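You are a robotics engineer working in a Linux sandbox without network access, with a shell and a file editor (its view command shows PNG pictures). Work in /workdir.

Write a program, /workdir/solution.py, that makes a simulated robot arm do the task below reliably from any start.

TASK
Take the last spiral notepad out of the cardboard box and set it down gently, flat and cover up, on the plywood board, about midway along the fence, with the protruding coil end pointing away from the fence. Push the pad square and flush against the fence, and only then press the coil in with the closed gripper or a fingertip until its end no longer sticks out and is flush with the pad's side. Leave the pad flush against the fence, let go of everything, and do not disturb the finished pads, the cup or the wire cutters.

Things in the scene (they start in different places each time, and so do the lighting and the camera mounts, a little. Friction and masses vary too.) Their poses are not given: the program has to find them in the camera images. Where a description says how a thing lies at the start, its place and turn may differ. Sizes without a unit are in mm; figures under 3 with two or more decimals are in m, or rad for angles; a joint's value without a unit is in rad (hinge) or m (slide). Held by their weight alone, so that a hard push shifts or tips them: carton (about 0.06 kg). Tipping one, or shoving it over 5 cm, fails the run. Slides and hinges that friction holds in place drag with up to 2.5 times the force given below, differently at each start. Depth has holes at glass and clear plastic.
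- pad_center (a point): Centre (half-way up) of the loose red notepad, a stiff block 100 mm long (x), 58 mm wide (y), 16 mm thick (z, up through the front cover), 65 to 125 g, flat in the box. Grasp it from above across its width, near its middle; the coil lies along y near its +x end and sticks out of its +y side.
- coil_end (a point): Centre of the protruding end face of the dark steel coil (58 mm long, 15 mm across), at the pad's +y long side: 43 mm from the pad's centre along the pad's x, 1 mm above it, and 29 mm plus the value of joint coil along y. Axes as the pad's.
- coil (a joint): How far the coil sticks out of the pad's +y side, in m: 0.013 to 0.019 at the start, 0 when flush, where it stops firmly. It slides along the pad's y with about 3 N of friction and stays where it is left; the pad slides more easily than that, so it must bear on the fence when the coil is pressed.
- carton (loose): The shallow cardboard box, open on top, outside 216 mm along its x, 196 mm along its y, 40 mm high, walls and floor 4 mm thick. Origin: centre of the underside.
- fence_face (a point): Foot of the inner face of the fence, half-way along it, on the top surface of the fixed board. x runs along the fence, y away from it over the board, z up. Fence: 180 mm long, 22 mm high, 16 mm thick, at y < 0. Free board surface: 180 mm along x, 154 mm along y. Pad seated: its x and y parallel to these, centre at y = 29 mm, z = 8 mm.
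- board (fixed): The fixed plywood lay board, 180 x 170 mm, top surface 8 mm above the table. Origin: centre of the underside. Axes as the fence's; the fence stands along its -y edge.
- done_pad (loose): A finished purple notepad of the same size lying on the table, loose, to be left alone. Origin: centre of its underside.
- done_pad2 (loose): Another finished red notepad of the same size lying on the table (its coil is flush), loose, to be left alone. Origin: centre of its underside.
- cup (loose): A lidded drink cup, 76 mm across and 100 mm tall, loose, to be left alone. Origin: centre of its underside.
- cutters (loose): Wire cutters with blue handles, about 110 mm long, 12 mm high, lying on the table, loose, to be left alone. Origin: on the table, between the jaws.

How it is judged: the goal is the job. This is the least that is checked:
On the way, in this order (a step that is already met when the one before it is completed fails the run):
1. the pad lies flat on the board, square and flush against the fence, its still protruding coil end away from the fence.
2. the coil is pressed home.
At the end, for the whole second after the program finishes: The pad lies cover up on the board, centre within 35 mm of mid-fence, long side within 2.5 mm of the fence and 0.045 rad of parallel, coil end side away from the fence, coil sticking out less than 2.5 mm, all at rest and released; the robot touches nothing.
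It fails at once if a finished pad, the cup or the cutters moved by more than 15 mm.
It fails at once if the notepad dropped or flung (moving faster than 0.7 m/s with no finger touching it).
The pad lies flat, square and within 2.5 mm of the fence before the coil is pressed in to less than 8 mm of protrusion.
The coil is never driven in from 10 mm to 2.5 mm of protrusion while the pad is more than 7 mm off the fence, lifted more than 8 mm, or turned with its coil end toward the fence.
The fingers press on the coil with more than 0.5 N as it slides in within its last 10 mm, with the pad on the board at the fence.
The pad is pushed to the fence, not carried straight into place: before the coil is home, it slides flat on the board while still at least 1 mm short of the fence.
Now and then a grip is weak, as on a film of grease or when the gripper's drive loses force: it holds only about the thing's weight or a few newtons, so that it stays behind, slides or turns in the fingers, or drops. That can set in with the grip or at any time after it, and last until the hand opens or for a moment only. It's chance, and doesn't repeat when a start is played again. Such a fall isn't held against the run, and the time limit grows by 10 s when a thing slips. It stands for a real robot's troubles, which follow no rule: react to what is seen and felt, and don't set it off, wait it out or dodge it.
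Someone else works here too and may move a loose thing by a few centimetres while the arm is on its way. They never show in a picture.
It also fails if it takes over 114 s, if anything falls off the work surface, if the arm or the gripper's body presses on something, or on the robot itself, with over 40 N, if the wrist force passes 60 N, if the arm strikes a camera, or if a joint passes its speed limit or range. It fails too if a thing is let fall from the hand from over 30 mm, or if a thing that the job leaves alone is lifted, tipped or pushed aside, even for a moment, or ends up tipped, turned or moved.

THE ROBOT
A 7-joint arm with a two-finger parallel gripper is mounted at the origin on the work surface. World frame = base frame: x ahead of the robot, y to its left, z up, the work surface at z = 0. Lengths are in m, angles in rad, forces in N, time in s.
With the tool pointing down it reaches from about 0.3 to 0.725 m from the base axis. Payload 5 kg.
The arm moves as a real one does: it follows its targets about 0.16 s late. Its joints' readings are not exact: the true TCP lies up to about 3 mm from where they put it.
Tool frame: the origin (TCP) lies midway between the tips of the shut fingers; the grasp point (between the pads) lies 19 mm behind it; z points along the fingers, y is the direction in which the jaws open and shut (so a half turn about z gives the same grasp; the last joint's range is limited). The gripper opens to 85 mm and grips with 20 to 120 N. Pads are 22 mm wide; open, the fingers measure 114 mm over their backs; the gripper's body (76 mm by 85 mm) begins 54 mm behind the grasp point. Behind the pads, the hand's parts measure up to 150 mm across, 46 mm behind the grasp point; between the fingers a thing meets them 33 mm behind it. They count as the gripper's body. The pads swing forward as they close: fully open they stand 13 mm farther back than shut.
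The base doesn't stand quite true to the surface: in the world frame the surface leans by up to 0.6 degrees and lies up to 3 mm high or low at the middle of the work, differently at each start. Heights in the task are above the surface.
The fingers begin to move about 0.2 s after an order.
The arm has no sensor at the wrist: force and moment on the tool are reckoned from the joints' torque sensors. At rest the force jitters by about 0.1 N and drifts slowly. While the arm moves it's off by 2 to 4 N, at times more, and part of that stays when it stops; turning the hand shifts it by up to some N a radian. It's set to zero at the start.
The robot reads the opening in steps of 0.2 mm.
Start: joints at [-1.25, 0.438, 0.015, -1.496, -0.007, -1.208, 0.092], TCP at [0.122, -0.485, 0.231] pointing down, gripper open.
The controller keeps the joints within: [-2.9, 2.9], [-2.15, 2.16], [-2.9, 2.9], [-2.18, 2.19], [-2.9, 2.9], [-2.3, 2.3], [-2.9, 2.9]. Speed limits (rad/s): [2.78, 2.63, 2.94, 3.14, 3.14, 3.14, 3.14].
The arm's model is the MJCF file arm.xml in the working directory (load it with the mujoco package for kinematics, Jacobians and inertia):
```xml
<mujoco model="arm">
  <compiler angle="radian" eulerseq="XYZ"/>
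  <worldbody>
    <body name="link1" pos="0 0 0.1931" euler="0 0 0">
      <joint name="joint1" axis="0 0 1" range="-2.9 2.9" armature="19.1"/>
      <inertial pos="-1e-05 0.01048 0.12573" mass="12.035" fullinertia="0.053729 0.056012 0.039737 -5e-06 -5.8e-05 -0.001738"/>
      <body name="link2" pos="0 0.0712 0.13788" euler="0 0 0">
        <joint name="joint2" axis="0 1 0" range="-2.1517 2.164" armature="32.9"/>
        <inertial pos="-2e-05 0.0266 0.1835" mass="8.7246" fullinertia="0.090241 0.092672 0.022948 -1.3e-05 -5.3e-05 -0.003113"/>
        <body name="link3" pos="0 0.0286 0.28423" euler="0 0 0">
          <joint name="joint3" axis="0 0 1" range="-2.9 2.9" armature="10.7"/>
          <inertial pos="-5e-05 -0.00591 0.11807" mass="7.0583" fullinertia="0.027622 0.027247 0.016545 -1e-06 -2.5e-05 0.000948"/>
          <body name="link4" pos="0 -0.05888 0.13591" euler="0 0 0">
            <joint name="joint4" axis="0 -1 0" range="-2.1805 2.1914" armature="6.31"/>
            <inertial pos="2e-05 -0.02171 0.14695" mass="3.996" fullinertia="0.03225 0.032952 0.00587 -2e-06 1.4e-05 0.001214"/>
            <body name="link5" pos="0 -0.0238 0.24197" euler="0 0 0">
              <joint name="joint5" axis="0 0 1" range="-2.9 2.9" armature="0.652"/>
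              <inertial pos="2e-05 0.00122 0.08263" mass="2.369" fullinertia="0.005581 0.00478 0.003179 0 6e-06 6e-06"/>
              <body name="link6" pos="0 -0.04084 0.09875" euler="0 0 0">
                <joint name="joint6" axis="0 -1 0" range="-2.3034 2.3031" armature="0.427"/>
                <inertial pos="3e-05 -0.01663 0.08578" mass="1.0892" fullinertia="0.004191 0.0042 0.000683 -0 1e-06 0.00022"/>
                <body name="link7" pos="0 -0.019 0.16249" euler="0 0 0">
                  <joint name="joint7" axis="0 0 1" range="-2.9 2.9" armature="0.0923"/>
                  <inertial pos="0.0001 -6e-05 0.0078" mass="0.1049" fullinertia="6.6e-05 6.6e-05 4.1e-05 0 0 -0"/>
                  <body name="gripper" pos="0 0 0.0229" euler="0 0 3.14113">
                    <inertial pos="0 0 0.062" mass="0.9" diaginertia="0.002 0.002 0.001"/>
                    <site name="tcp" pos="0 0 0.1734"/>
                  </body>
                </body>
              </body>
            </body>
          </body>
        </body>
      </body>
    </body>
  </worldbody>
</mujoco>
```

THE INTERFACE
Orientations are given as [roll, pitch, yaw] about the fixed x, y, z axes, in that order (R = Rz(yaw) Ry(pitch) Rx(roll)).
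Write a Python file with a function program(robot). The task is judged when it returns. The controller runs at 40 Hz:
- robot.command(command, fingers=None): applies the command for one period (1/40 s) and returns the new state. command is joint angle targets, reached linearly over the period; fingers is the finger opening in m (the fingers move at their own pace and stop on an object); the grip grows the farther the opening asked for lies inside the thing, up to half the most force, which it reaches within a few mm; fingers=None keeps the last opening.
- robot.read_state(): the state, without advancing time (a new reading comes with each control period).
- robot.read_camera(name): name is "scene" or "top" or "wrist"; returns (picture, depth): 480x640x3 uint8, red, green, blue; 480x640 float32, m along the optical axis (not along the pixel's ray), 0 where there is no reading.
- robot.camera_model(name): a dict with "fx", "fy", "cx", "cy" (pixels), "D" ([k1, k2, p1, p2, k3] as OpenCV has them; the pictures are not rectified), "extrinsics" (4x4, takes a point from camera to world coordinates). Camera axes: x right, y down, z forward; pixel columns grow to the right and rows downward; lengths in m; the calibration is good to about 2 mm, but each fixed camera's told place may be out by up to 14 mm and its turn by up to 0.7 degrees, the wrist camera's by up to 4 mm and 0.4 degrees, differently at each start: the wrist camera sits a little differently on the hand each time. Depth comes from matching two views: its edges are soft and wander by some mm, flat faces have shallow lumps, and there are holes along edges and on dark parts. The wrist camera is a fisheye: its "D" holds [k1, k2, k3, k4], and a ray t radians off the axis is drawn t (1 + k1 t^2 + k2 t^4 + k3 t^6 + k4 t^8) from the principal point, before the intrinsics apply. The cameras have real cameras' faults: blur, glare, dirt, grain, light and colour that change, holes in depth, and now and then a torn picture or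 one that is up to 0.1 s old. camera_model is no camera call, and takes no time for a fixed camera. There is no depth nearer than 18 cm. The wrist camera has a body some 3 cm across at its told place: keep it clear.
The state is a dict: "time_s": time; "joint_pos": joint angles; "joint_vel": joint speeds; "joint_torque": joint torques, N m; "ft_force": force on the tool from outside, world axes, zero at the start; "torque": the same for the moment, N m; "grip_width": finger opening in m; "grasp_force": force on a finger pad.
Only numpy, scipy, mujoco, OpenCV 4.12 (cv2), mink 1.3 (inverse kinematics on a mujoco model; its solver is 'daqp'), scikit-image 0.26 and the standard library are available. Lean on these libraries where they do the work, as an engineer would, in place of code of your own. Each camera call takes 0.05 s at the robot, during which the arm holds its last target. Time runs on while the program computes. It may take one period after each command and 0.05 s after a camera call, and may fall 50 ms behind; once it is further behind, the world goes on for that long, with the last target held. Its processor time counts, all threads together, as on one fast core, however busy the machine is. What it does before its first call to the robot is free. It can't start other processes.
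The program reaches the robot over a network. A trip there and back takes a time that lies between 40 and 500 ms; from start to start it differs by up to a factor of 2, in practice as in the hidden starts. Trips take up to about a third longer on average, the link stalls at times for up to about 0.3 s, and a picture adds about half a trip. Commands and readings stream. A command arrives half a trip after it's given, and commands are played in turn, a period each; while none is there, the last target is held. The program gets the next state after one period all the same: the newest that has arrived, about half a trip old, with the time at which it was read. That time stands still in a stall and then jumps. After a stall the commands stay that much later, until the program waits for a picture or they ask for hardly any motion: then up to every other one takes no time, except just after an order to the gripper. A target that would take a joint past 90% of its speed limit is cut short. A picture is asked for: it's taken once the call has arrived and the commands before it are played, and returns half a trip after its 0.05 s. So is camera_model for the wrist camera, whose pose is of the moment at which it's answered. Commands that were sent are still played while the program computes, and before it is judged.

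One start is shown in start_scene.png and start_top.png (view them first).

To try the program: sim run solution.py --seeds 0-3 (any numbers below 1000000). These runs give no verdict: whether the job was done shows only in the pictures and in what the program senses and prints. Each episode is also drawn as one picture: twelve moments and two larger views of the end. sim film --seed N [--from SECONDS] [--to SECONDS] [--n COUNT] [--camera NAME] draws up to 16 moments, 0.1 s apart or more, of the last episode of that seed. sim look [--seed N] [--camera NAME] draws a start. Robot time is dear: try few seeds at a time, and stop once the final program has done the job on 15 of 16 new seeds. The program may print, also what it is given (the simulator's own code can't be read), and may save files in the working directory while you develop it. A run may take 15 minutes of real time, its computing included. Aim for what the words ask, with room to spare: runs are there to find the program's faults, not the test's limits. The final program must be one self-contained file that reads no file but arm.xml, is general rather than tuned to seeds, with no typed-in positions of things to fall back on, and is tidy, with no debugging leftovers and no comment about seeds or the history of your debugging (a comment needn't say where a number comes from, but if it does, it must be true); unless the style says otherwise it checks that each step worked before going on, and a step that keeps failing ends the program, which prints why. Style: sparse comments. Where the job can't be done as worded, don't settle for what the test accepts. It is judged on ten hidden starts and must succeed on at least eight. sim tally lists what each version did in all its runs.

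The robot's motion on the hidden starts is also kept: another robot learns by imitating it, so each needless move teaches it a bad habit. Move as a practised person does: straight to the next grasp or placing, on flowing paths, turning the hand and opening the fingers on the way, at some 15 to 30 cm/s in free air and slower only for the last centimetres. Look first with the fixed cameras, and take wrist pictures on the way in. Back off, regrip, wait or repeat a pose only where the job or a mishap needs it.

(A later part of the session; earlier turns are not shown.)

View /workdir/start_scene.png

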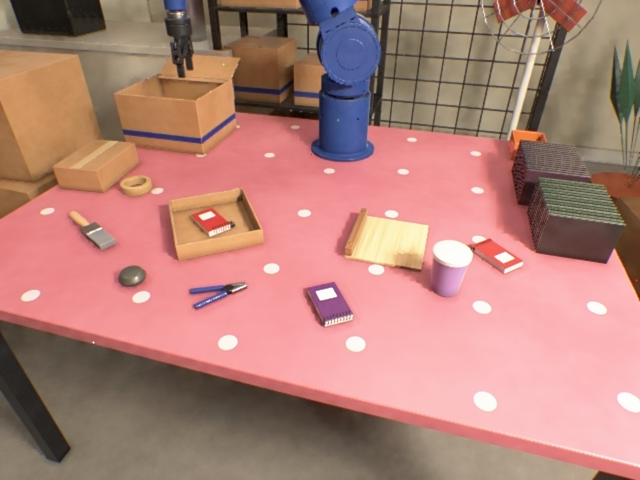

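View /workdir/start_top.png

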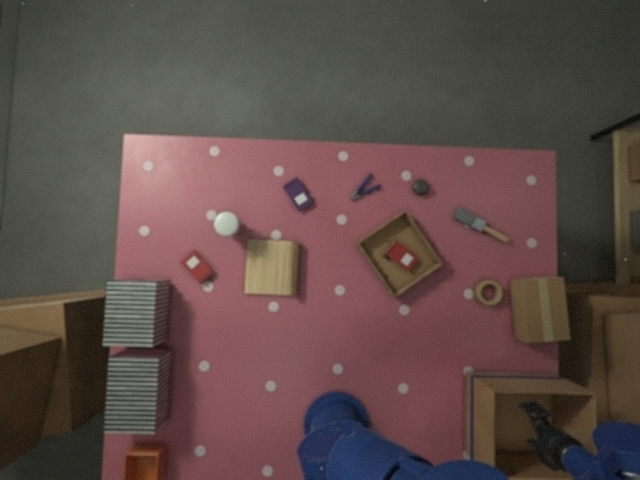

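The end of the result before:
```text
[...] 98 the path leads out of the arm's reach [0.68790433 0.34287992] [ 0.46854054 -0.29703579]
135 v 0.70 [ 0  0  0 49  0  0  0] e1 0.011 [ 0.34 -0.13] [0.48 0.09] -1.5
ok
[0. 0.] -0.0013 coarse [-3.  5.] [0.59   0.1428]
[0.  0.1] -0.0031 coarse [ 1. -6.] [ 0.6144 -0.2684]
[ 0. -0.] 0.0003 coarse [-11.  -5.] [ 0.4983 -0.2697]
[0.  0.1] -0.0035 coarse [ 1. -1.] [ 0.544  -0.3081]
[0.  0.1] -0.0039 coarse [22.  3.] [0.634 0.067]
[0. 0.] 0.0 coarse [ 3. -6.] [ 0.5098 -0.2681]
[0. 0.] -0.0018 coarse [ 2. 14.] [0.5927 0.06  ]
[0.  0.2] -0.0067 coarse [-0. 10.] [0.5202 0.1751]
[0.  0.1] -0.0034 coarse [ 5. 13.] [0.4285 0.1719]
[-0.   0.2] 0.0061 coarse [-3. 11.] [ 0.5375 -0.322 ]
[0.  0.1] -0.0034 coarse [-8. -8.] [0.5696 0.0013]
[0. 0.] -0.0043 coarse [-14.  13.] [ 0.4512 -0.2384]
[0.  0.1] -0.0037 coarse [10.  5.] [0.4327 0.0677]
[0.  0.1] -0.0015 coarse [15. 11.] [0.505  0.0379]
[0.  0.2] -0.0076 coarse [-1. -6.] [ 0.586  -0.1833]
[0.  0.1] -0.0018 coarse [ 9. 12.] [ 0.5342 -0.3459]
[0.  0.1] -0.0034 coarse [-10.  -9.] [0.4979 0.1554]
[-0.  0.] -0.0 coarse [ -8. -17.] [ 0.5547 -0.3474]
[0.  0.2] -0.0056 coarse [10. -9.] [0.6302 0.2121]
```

```bash
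cd /workdir; sim run solution.py --seeds 100 | grep -v -e printed; sim run solution.py --seeds 106 | grep -v -e printed
```

```text
seed 100: ran (24.53 s, 0.12 s of it while the program computed)
  peaks (forces smoothed over 0.04 s; joint_speed as a share of its limit): {'wrist_N': 28.88, 'joint_speed': 0.48}
     12.6 s  the pad is on the board
     17.1 s  the pad is against the fence
     21.0 s  the coil is home
     23.1 s  seen: -6.2 mm along the fence, gap 0.0 mm, skew -0.015 rad, coil out 0.7 mm
     23.1 s  done
seed 100 drawn, picture: /workdir/pics/film_61_100.png
1 run
seed 106: ran (24.93 s, 0.33 s of it while the program computed)
  peaks (forces smoothed over 0.04 s; joint_speed as a share of its limit): {'wrist_N': 25.09, 'joint_speed': 0.6}
     11.5 s  the pad is on the board
     16.2 s  the pad is against the fence
     21.1 s  the coil is home
     23.4 s  seen: -1.0 mm along the fence, gap -0.1 mm, skew -0.002 rad, coil out 0.5 mm
     23.4 s  done
seed 106 drawn, picture: /workdir/pics/film_62_106.png
1 run
```

View /workdir/pics/film_62_106.png

```bash
cd /workdir; sim run solution.py --seeds 200-207 | grep -v -e drawn -e printed
```

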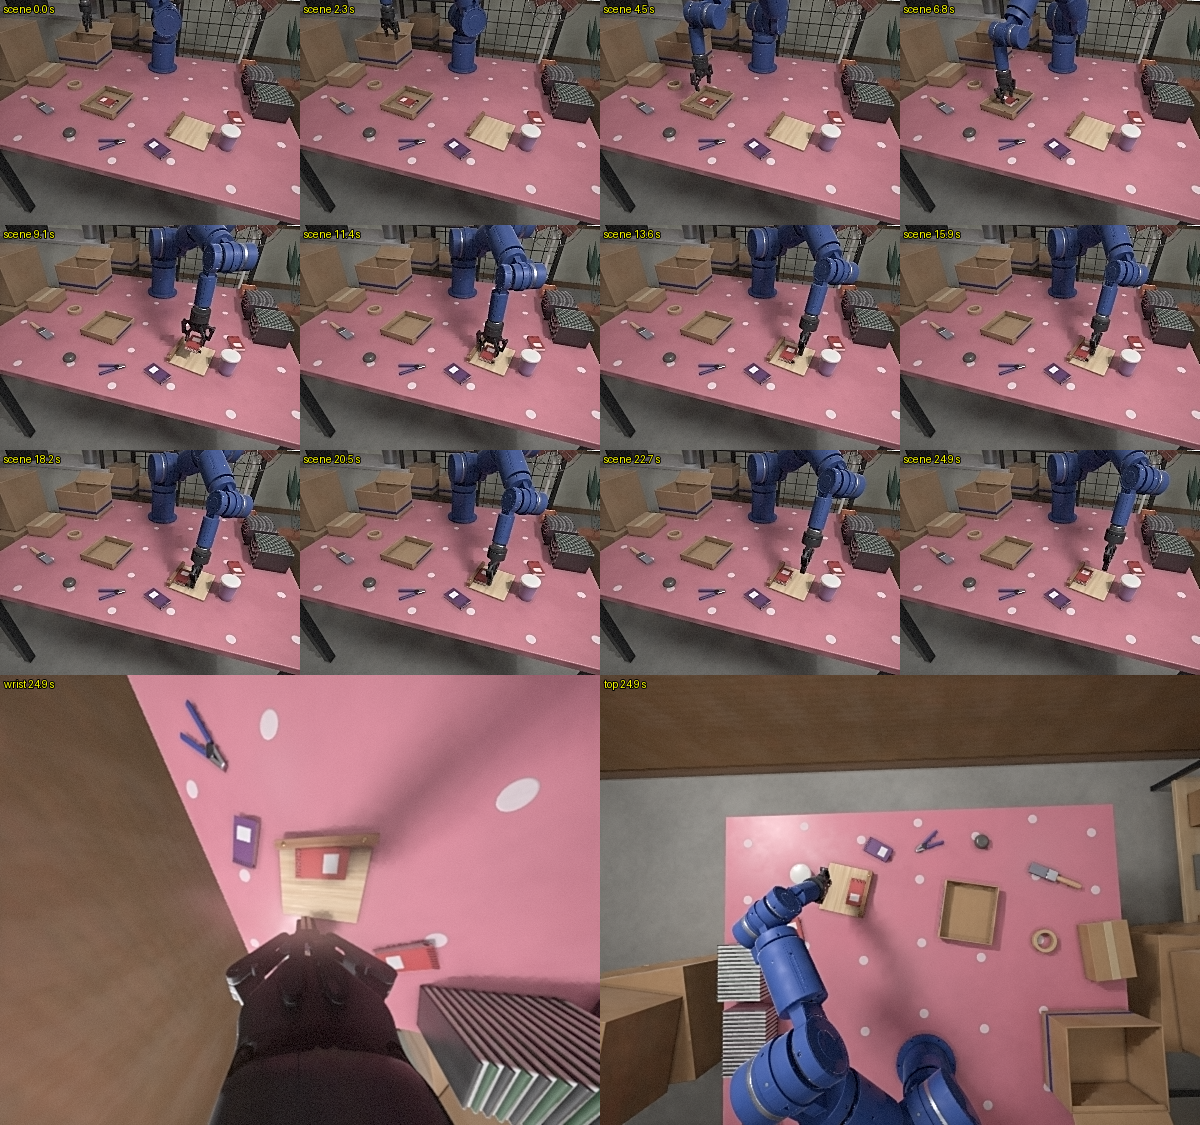

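```text
seed 200: ran (25.27 s, 0.34 s of it while the program computed)
  peaks (forces smoothed over 0.04 s; joint_speed as a share of its limit): {'wrist_N': 25.36, 'joint_speed': 0.53}
     13.2 s  the pad is on the board
     17.7 s  the pad is against the fence
     21.6 s  the coil is home
     23.8 s  seen: -0.5 mm along the fence, gap 0.0 mm, skew -0.002 rad, coil out 0.5 mm
     23.8 s  done
seed 201: ran (25.72 s, 0.38 s of it while the program computed)
  peaks (forces smoothed over 0.04 s; joint_speed as a share of its limit): {'wrist_N': 25.66, 'joint_speed': 0.43}
     12.9 s  the pad is on the board
     17.8 s  the pad is against the fence
     22.1 s  the coil is home
     24.2 s  seen: +2.8 mm along the fence, gap -0.1 mm, skew +0.002 rad, coil out 0.3 mm
     24.2 s  done
seed 202: ran (25.04 s, 0.34 s of it while the program computed)
  peaks (forces smoothed over 0.04 s; joint_speed as a share of its limit): {'wrist_N': 34.84, 'joint_speed': 0.53}
     13.0 s  the pad is on the board
     17.5 s  the pad is against the fence
     21.2 s  the coil is home
     23.6 s  seen: +1.2 mm along the fence, gap -0.1 mm, skew +0.005 rad, coil out 0.5 mm
     23.6 s  done
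seed 203: ran (26.23 s, 0.39 s of it while the program computed)
  peaks (forces smoothed over 0.04 s; joint_speed as a share of its limit): {'wrist_N': 29.68, 'joint_speed': 0.53}
     13.4 s  the pad is on the board
     18.1 s  the pad is against the fence
     22.2 s  the coil is home
     24.7 s  seen: -1.3 mm along the fence, gap 0.2 mm, skew -0.004 rad, coil out 0.5 mm
     24.7 s  done
seed 204: ran (24.6 s, 0.22 s of it while the program computed)
  peaks (forces smoothed over 0.04 s; joint_speed as a share of its limit): {'wrist_N': 30.58, 'joint_speed': 0.36}
     13.2 s  the pad is on the board
     17.1 s  the pad is against the fence
     20.9 s  the coil is home
     23.1 s  seen: -2.2 mm along the fence, gap 0.3 mm, skew +0.003 rad, coil out 0.5 mm
     23.1 s  done
seed 205: ran (26.6 s, 0.28 s of it while the program computed)
  peaks (forces smoothed over 0.04 s; joint_speed as a share of its limit): {'wrist_N': 23.35, 'joint_speed': 0.54}
     15.5 s  the pad is lowered, but no touch was felt
     19.6 s  the pad is against the fence
     23.1 s  the coil is home
     25.1 s  seen: -6.2 mm along the fence, gap 0.3 mm, skew -0.005 rad, coil out 0.5 mm
     25.1 s  done
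seed 206: ran (22.88 s, 0.36 s of it while the program computed)
  peaks (forces smoothed over 0.04 s; joint_speed as a share of its limit): {'wrist_N': 29.54, 'joint_speed': 0.51}
     11.3 s  the pad is on the board
     15.6 s  the pad is against the fence
     19.3 s  the coil is home
     21.4 s  seen: +1.7 mm along the fence, gap -0.0 mm, skew -0.004 rad, coil out 0.5 mm
     21.4 s  done
seed 207: ran (28.58 s, 0.53 s of it while the program computed)
  peaks (forces smoothed over 0.04 s; joint_speed as a share of its limit): {'wrist_N': 31.88, 'joint_speed': 0.54}
     16.1 s  the pad is on the board
     20.8 s  the pad is against the fence
     24.5 s  the coil is home
     27.1 s  seen: -2.7 mm along the fence, gap 0.1 mm, skew -0.003 rad, coil out 0.3 mm
     27.1 s  done
8 run
```

```bash
cd /workdir; sim run solution.py --seeds 208-215 | grep -v -e drawn -e printed; sim film --seed 205 --from 9.5 --to 16.5 --n 12 --camera wrist
```

```text
seed 208: ran (27.35 s, 0.51 s of it while the program computed)
  peaks (forces smoothed over 0.04 s; joint_speed as a share of its limit): {'wrist_N': 29.9, 'joint_speed': 0.52}
     15.7 s  the pad is on the board
     20.0 s  the pad is against the fence
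     23.7 s  the coil is home
     25.9 s  seen: +1.4 mm along the fence, gap 0.0 mm, skew -0.001 rad, coil out 0.3 mm
     25.9 s  done
seed 209: ran (24.02 s, 0.32 s of it while the program computed)
  peaks (forces smoothed over 0.04 s; joint_speed as a share of its limit): {'wrist_N': 23.58, 'joint_speed': 0.53}
     11.5 s  the pad is on the board
     16.1 s  the pad is against the fence
     20.3 s  the coil is home
     22.6 s  seen: +1.1 mm along the fence, gap 0.5 mm, skew -0.003 rad, coil out 0.5 mm
     22.6 s  done
seed 210: ran (22.02 s, 0.23 s of it while the program computed)
  peaks (forces smoothed over 0.04 s; joint_speed as a share of its limit): {'wrist_N': 30.5, 'joint_speed': 0.54}
     10.4 s  the pad is on the board
     15.2 s  the pad is against the fence
     18.5 s  the coil is home
     20.6 s  seen: +2.3 mm along the fence, gap -0.0 mm, skew -0.003 rad, coil out 0.3 mm
     20.6 s  done
seed 211: ran (23.17 s, 0.31 s of it while the program computed)
  peaks (forces smoothed over 0.04 s; joint_speed as a share of its limit): {'wrist_N': 25.32, 'joint_speed': 0.45}
     11.7 s  the pad is on the board
     16.1 s  the pad is against the fence
     19.8 s  the coil is home
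     21.8 s  seen: +0.9 mm along the fence, gap 0.2 mm, skew +0.001 rad, coil out 0.5 mm
     21.8 s  done
seed 212: ran (22.62 s, 0.42 s of it while the program computed)
  peaks (forces smoothed over 0.04 s; joint_speed as a share of its limit): {'wrist_N': 26.24, 'joint_speed': 0.53}
     10.9 s  the pad is on the board
     15.6 s  the pad is against the fence
     19.1 s  the coil is home
     21.2 s  seen: +5.0 mm along the fence, gap 0.4 mm, skew -0.005 rad, coil out 0.5 mm
     21.2 s  done
seed 213: ran (32.82 s, 0.39 s of it while the program computed)
  peaks (forces smoothed over 0.04 s; joint_speed as a share of its limit): {'wrist_N': 23.69, 'joint_speed': 0.52}
      6.7 s  the pad has slipped out of the fingers
     11.1 s  the pad has slipped out of the fingers
     20.4 s  the pad is on the board
     25.2 s  the pad is against the fence
     29.1 s  the coil is home
     31.4 s  seen: +2.3 mm along the fence, gap 0.5 mm, skew -0.003 rad, coil out 0.3 mm
     31.4 s  done
seed 214: ran (22.82 s, 0.55 s of it while the program computed)
  peaks (forces smoothed over 0.04 s; joint_speed as a share of its limit): {'wrist_N': 31.49, 'joint_speed': 0.53}
     11.9 s  the pad is on the board
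     15.9 s  the pad is against the fence
     19.3 s  the coil is home
     21.4 s  seen: -4.5 mm along the fence, gap 0.5 mm, skew +0.005 rad, coil out 0.0 mm
     21.4 s  done
seed 215: ran (25.22 s, 0.54 s of it while the program computed)
  peaks (forces smoothed over 0.04 s; joint_speed as a share of its limit): {'wrist_N': 29.47, 'joint_speed': 0.53}
     13.2 s  the pad is on the board
     17.7 s  the pad is against the fence
     21.3 s  the coil is home
     23.7 s  seen: -0.6 mm along the fence, gap 0.1 mm, skew +0.006 rad, coil out 0.0 mm
     23.7 s  done
8 run
picture: /workdir/pics/part_2_205.png
```

View /workdir/pics/part_2_205.png

```bash
cd /workdir; python - <<'E'
import cv2,glob,numpy as np
R=[]
for s in range(200,216):
    f=sorted(glob.glob(f'pics/film_*_{s}.png'))[-1];im=cv2.imread(f)
    R.append(np.hstack([cv2.resize(im[0:225,0:300],(240,180)),cv2.resize(im[450:675,900:1200],(240,180))]) )
    R[-1]=np.vstack([R[-1],cv2.resize(im[790:950,160:440],(480,274))])
cv2.imwrite('m.png',np.vstack([np.hstack(R[i:i+4]) for i in range(0,16,4)]))
E
sim tally solution.py; grep -n -i -e seed -e dbg -e debug solution.py; awk 'length>120' solution.py; wc -l solution.py; sed -n 1,40p solution.py
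```

View /workdir/m.png

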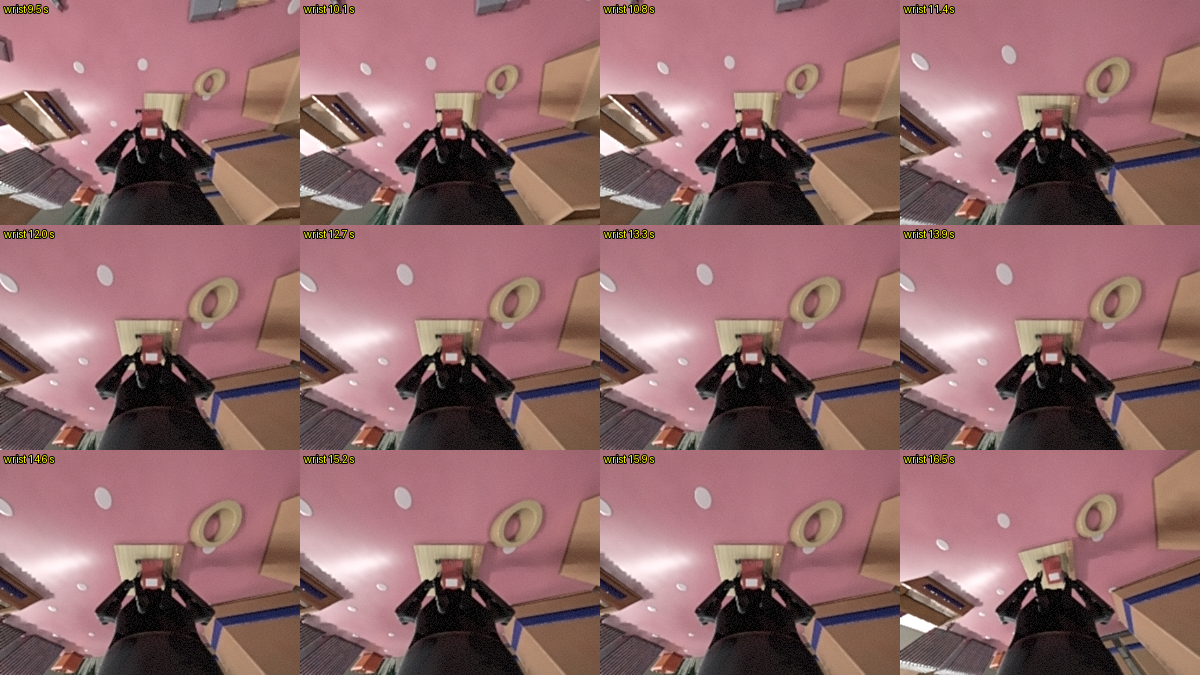

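```text
versions 1-2: 14 runs
version 3, dev.py: 3 runs, on seeds 0-2; peak wrist force 60 N, highest fall 0 mm, largest shift of a thing to be left alone 0 mm
version 4, dev.py: 4 runs, on seeds 0-3; peak wrist force 33 N, highest fall 1 mm, largest shift of a thing to be left alone 0 mm
version 5, dev.py: 6 runs, on seeds 3-8; peak wrist force 30 N, highest fall 1 mm, largest shift of a thing to be left alone 0 mm
version 6, dev.py: 1 runs, on seeds 7; peak wrist force 56 N, highest fall 0 mm, largest shift of a thing to be left alone 0 mm
version 7, dev.py: 6 runs, on seeds 5-6,8-11; peak wrist force 33 N, highest fall 0 mm, largest shift of a thing to be left alone 0 mm
version 8, dev.py: 8 runs, on seeds 12-19; peak wrist force 34 N, highest fall 0 mm, largest shift of a thing to be left alone 0 mm
version 9, dev.py: 4 runs, on seeds 20-23; peak wrist force 27 N, highest fall 40 mm, largest shift of a thing to be left alone 10 mm
version 10, dev.py: 1 runs, on seeds 20; peak wrist force 28 N, highest fall 22 mm, largest shift of a thing to be left alone 5 mm
version 11, dev.py: 3 runs, on seeds 24-26; peak wrist force 33 N, highest fall 41 mm, largest shift of a thing to be left alone 0 mm
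version 12, solution.py: 8 runs, on seeds 100-107; peak wrist force 60 N, highest fall 0 mm, largest shift of a thing to be left alone 0 mm
version 13, dev.py: 2 runs, on seeds 100,106; peak wrist force 63 N, highest fall 0 mm, largest shift of a thing to be left alone 0 mm
version 14, solution.py as it stands: 18 runs, on seeds 100,106,200-215; peak wrist force 35 N, highest fall 1 mm, largest shift of a thing to be left alone 0 mm
803 solution.py
"""Lay the boxed notepad on the board, push it to the fence and press its coil home."""
import collections
import itertools

import cv2
import mink
import mujoco
import numpy as np
from scipy.optimize import least_squares
from scipy.signal import convolve, windows
from scipy.spatial.transform import Rotation

DT = 1 / 40

PAD_L, PAD_W, PAD_T = 0.100, 0.058, 0.016
LABEL_X, LABEL_L, LABEL_W = -0.020, 0.029, 0.036
COIL_X, COIL_MAX = 0.043, 0.019
RINGS = -0.0267 + 0.00625 * np.arange(9)    # across the cover, with the coil home
CARTON_L, CARTON_W = 0.216, 0.196
BOARD_L, BOARD_W, BOARD_T = 0.180, 0.154, 0.008
FENCE_T, FENCE_H = 0.016, 0.022

FINGER_W, FINGER_T = 0.022, 0.0145
TIP_L, TIP_T = 0.007, 0.007     # the thinner end of a finger
SEATED = PAD_W + FINGER_W / 2   # TCP from the fence, with the side of the fingers on a seated pad
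GRIP = 0.0568           # opening asked for to hold the pad lightly
OPEN, RELEASE = 0.085, 0.070
PUSH_HEIGHT = 0.0075    # TCP above the board
LAY_GAP = 0.026         # room for a finger between pad and fence
LOOK_HEIGHT = 0.065     # TCP above the cover
CARRY_HEIGHT = 0.065    # TCP above the board
FAST, NEAR, SLOW, TURN = 0.27, 0.15, 0.03, 1.6
TOUCH_FORCE, SEAT_FORCE, HOME_FORCE = 3.5, 6.0, 11.0    # the last lies above the coil's friction
EASY_REACH, WRIST_TO_TCP = 0.69, 0.36
ATTEMPTS = 5

DOWN = np.diag([1.0, -1.0, -1.0, 1.0])
ALL_YAWS = np.arange(-np.pi, np.pi, 0.1)
```

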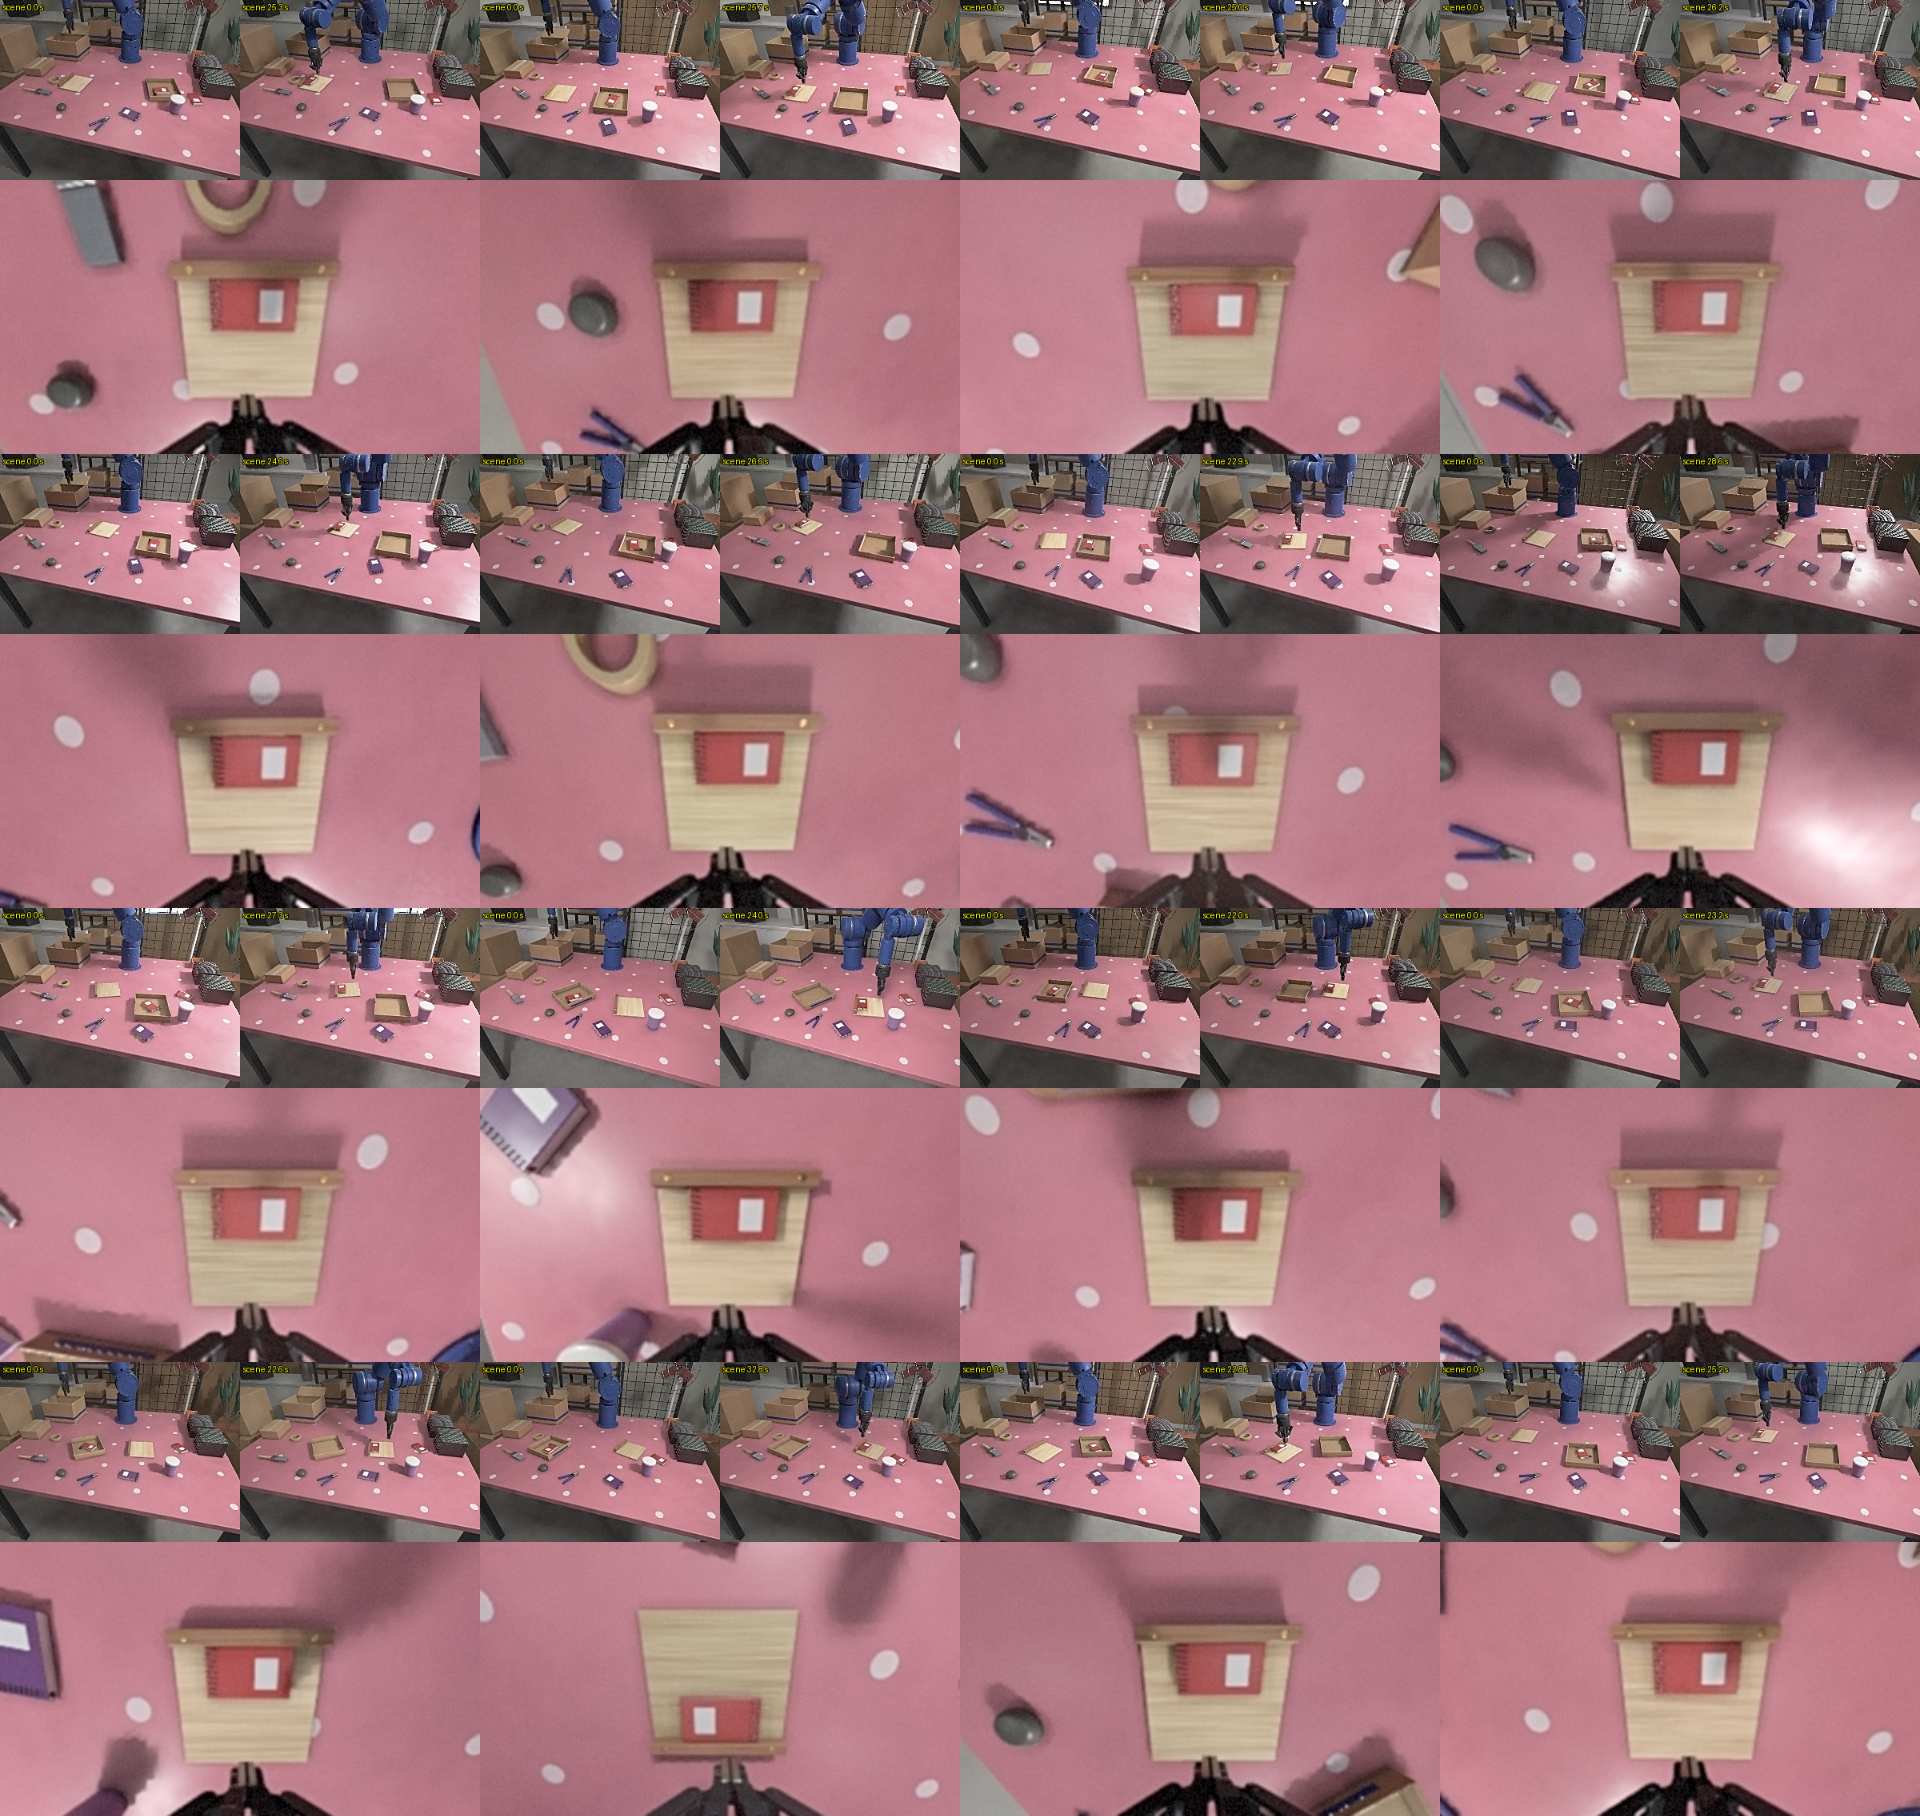

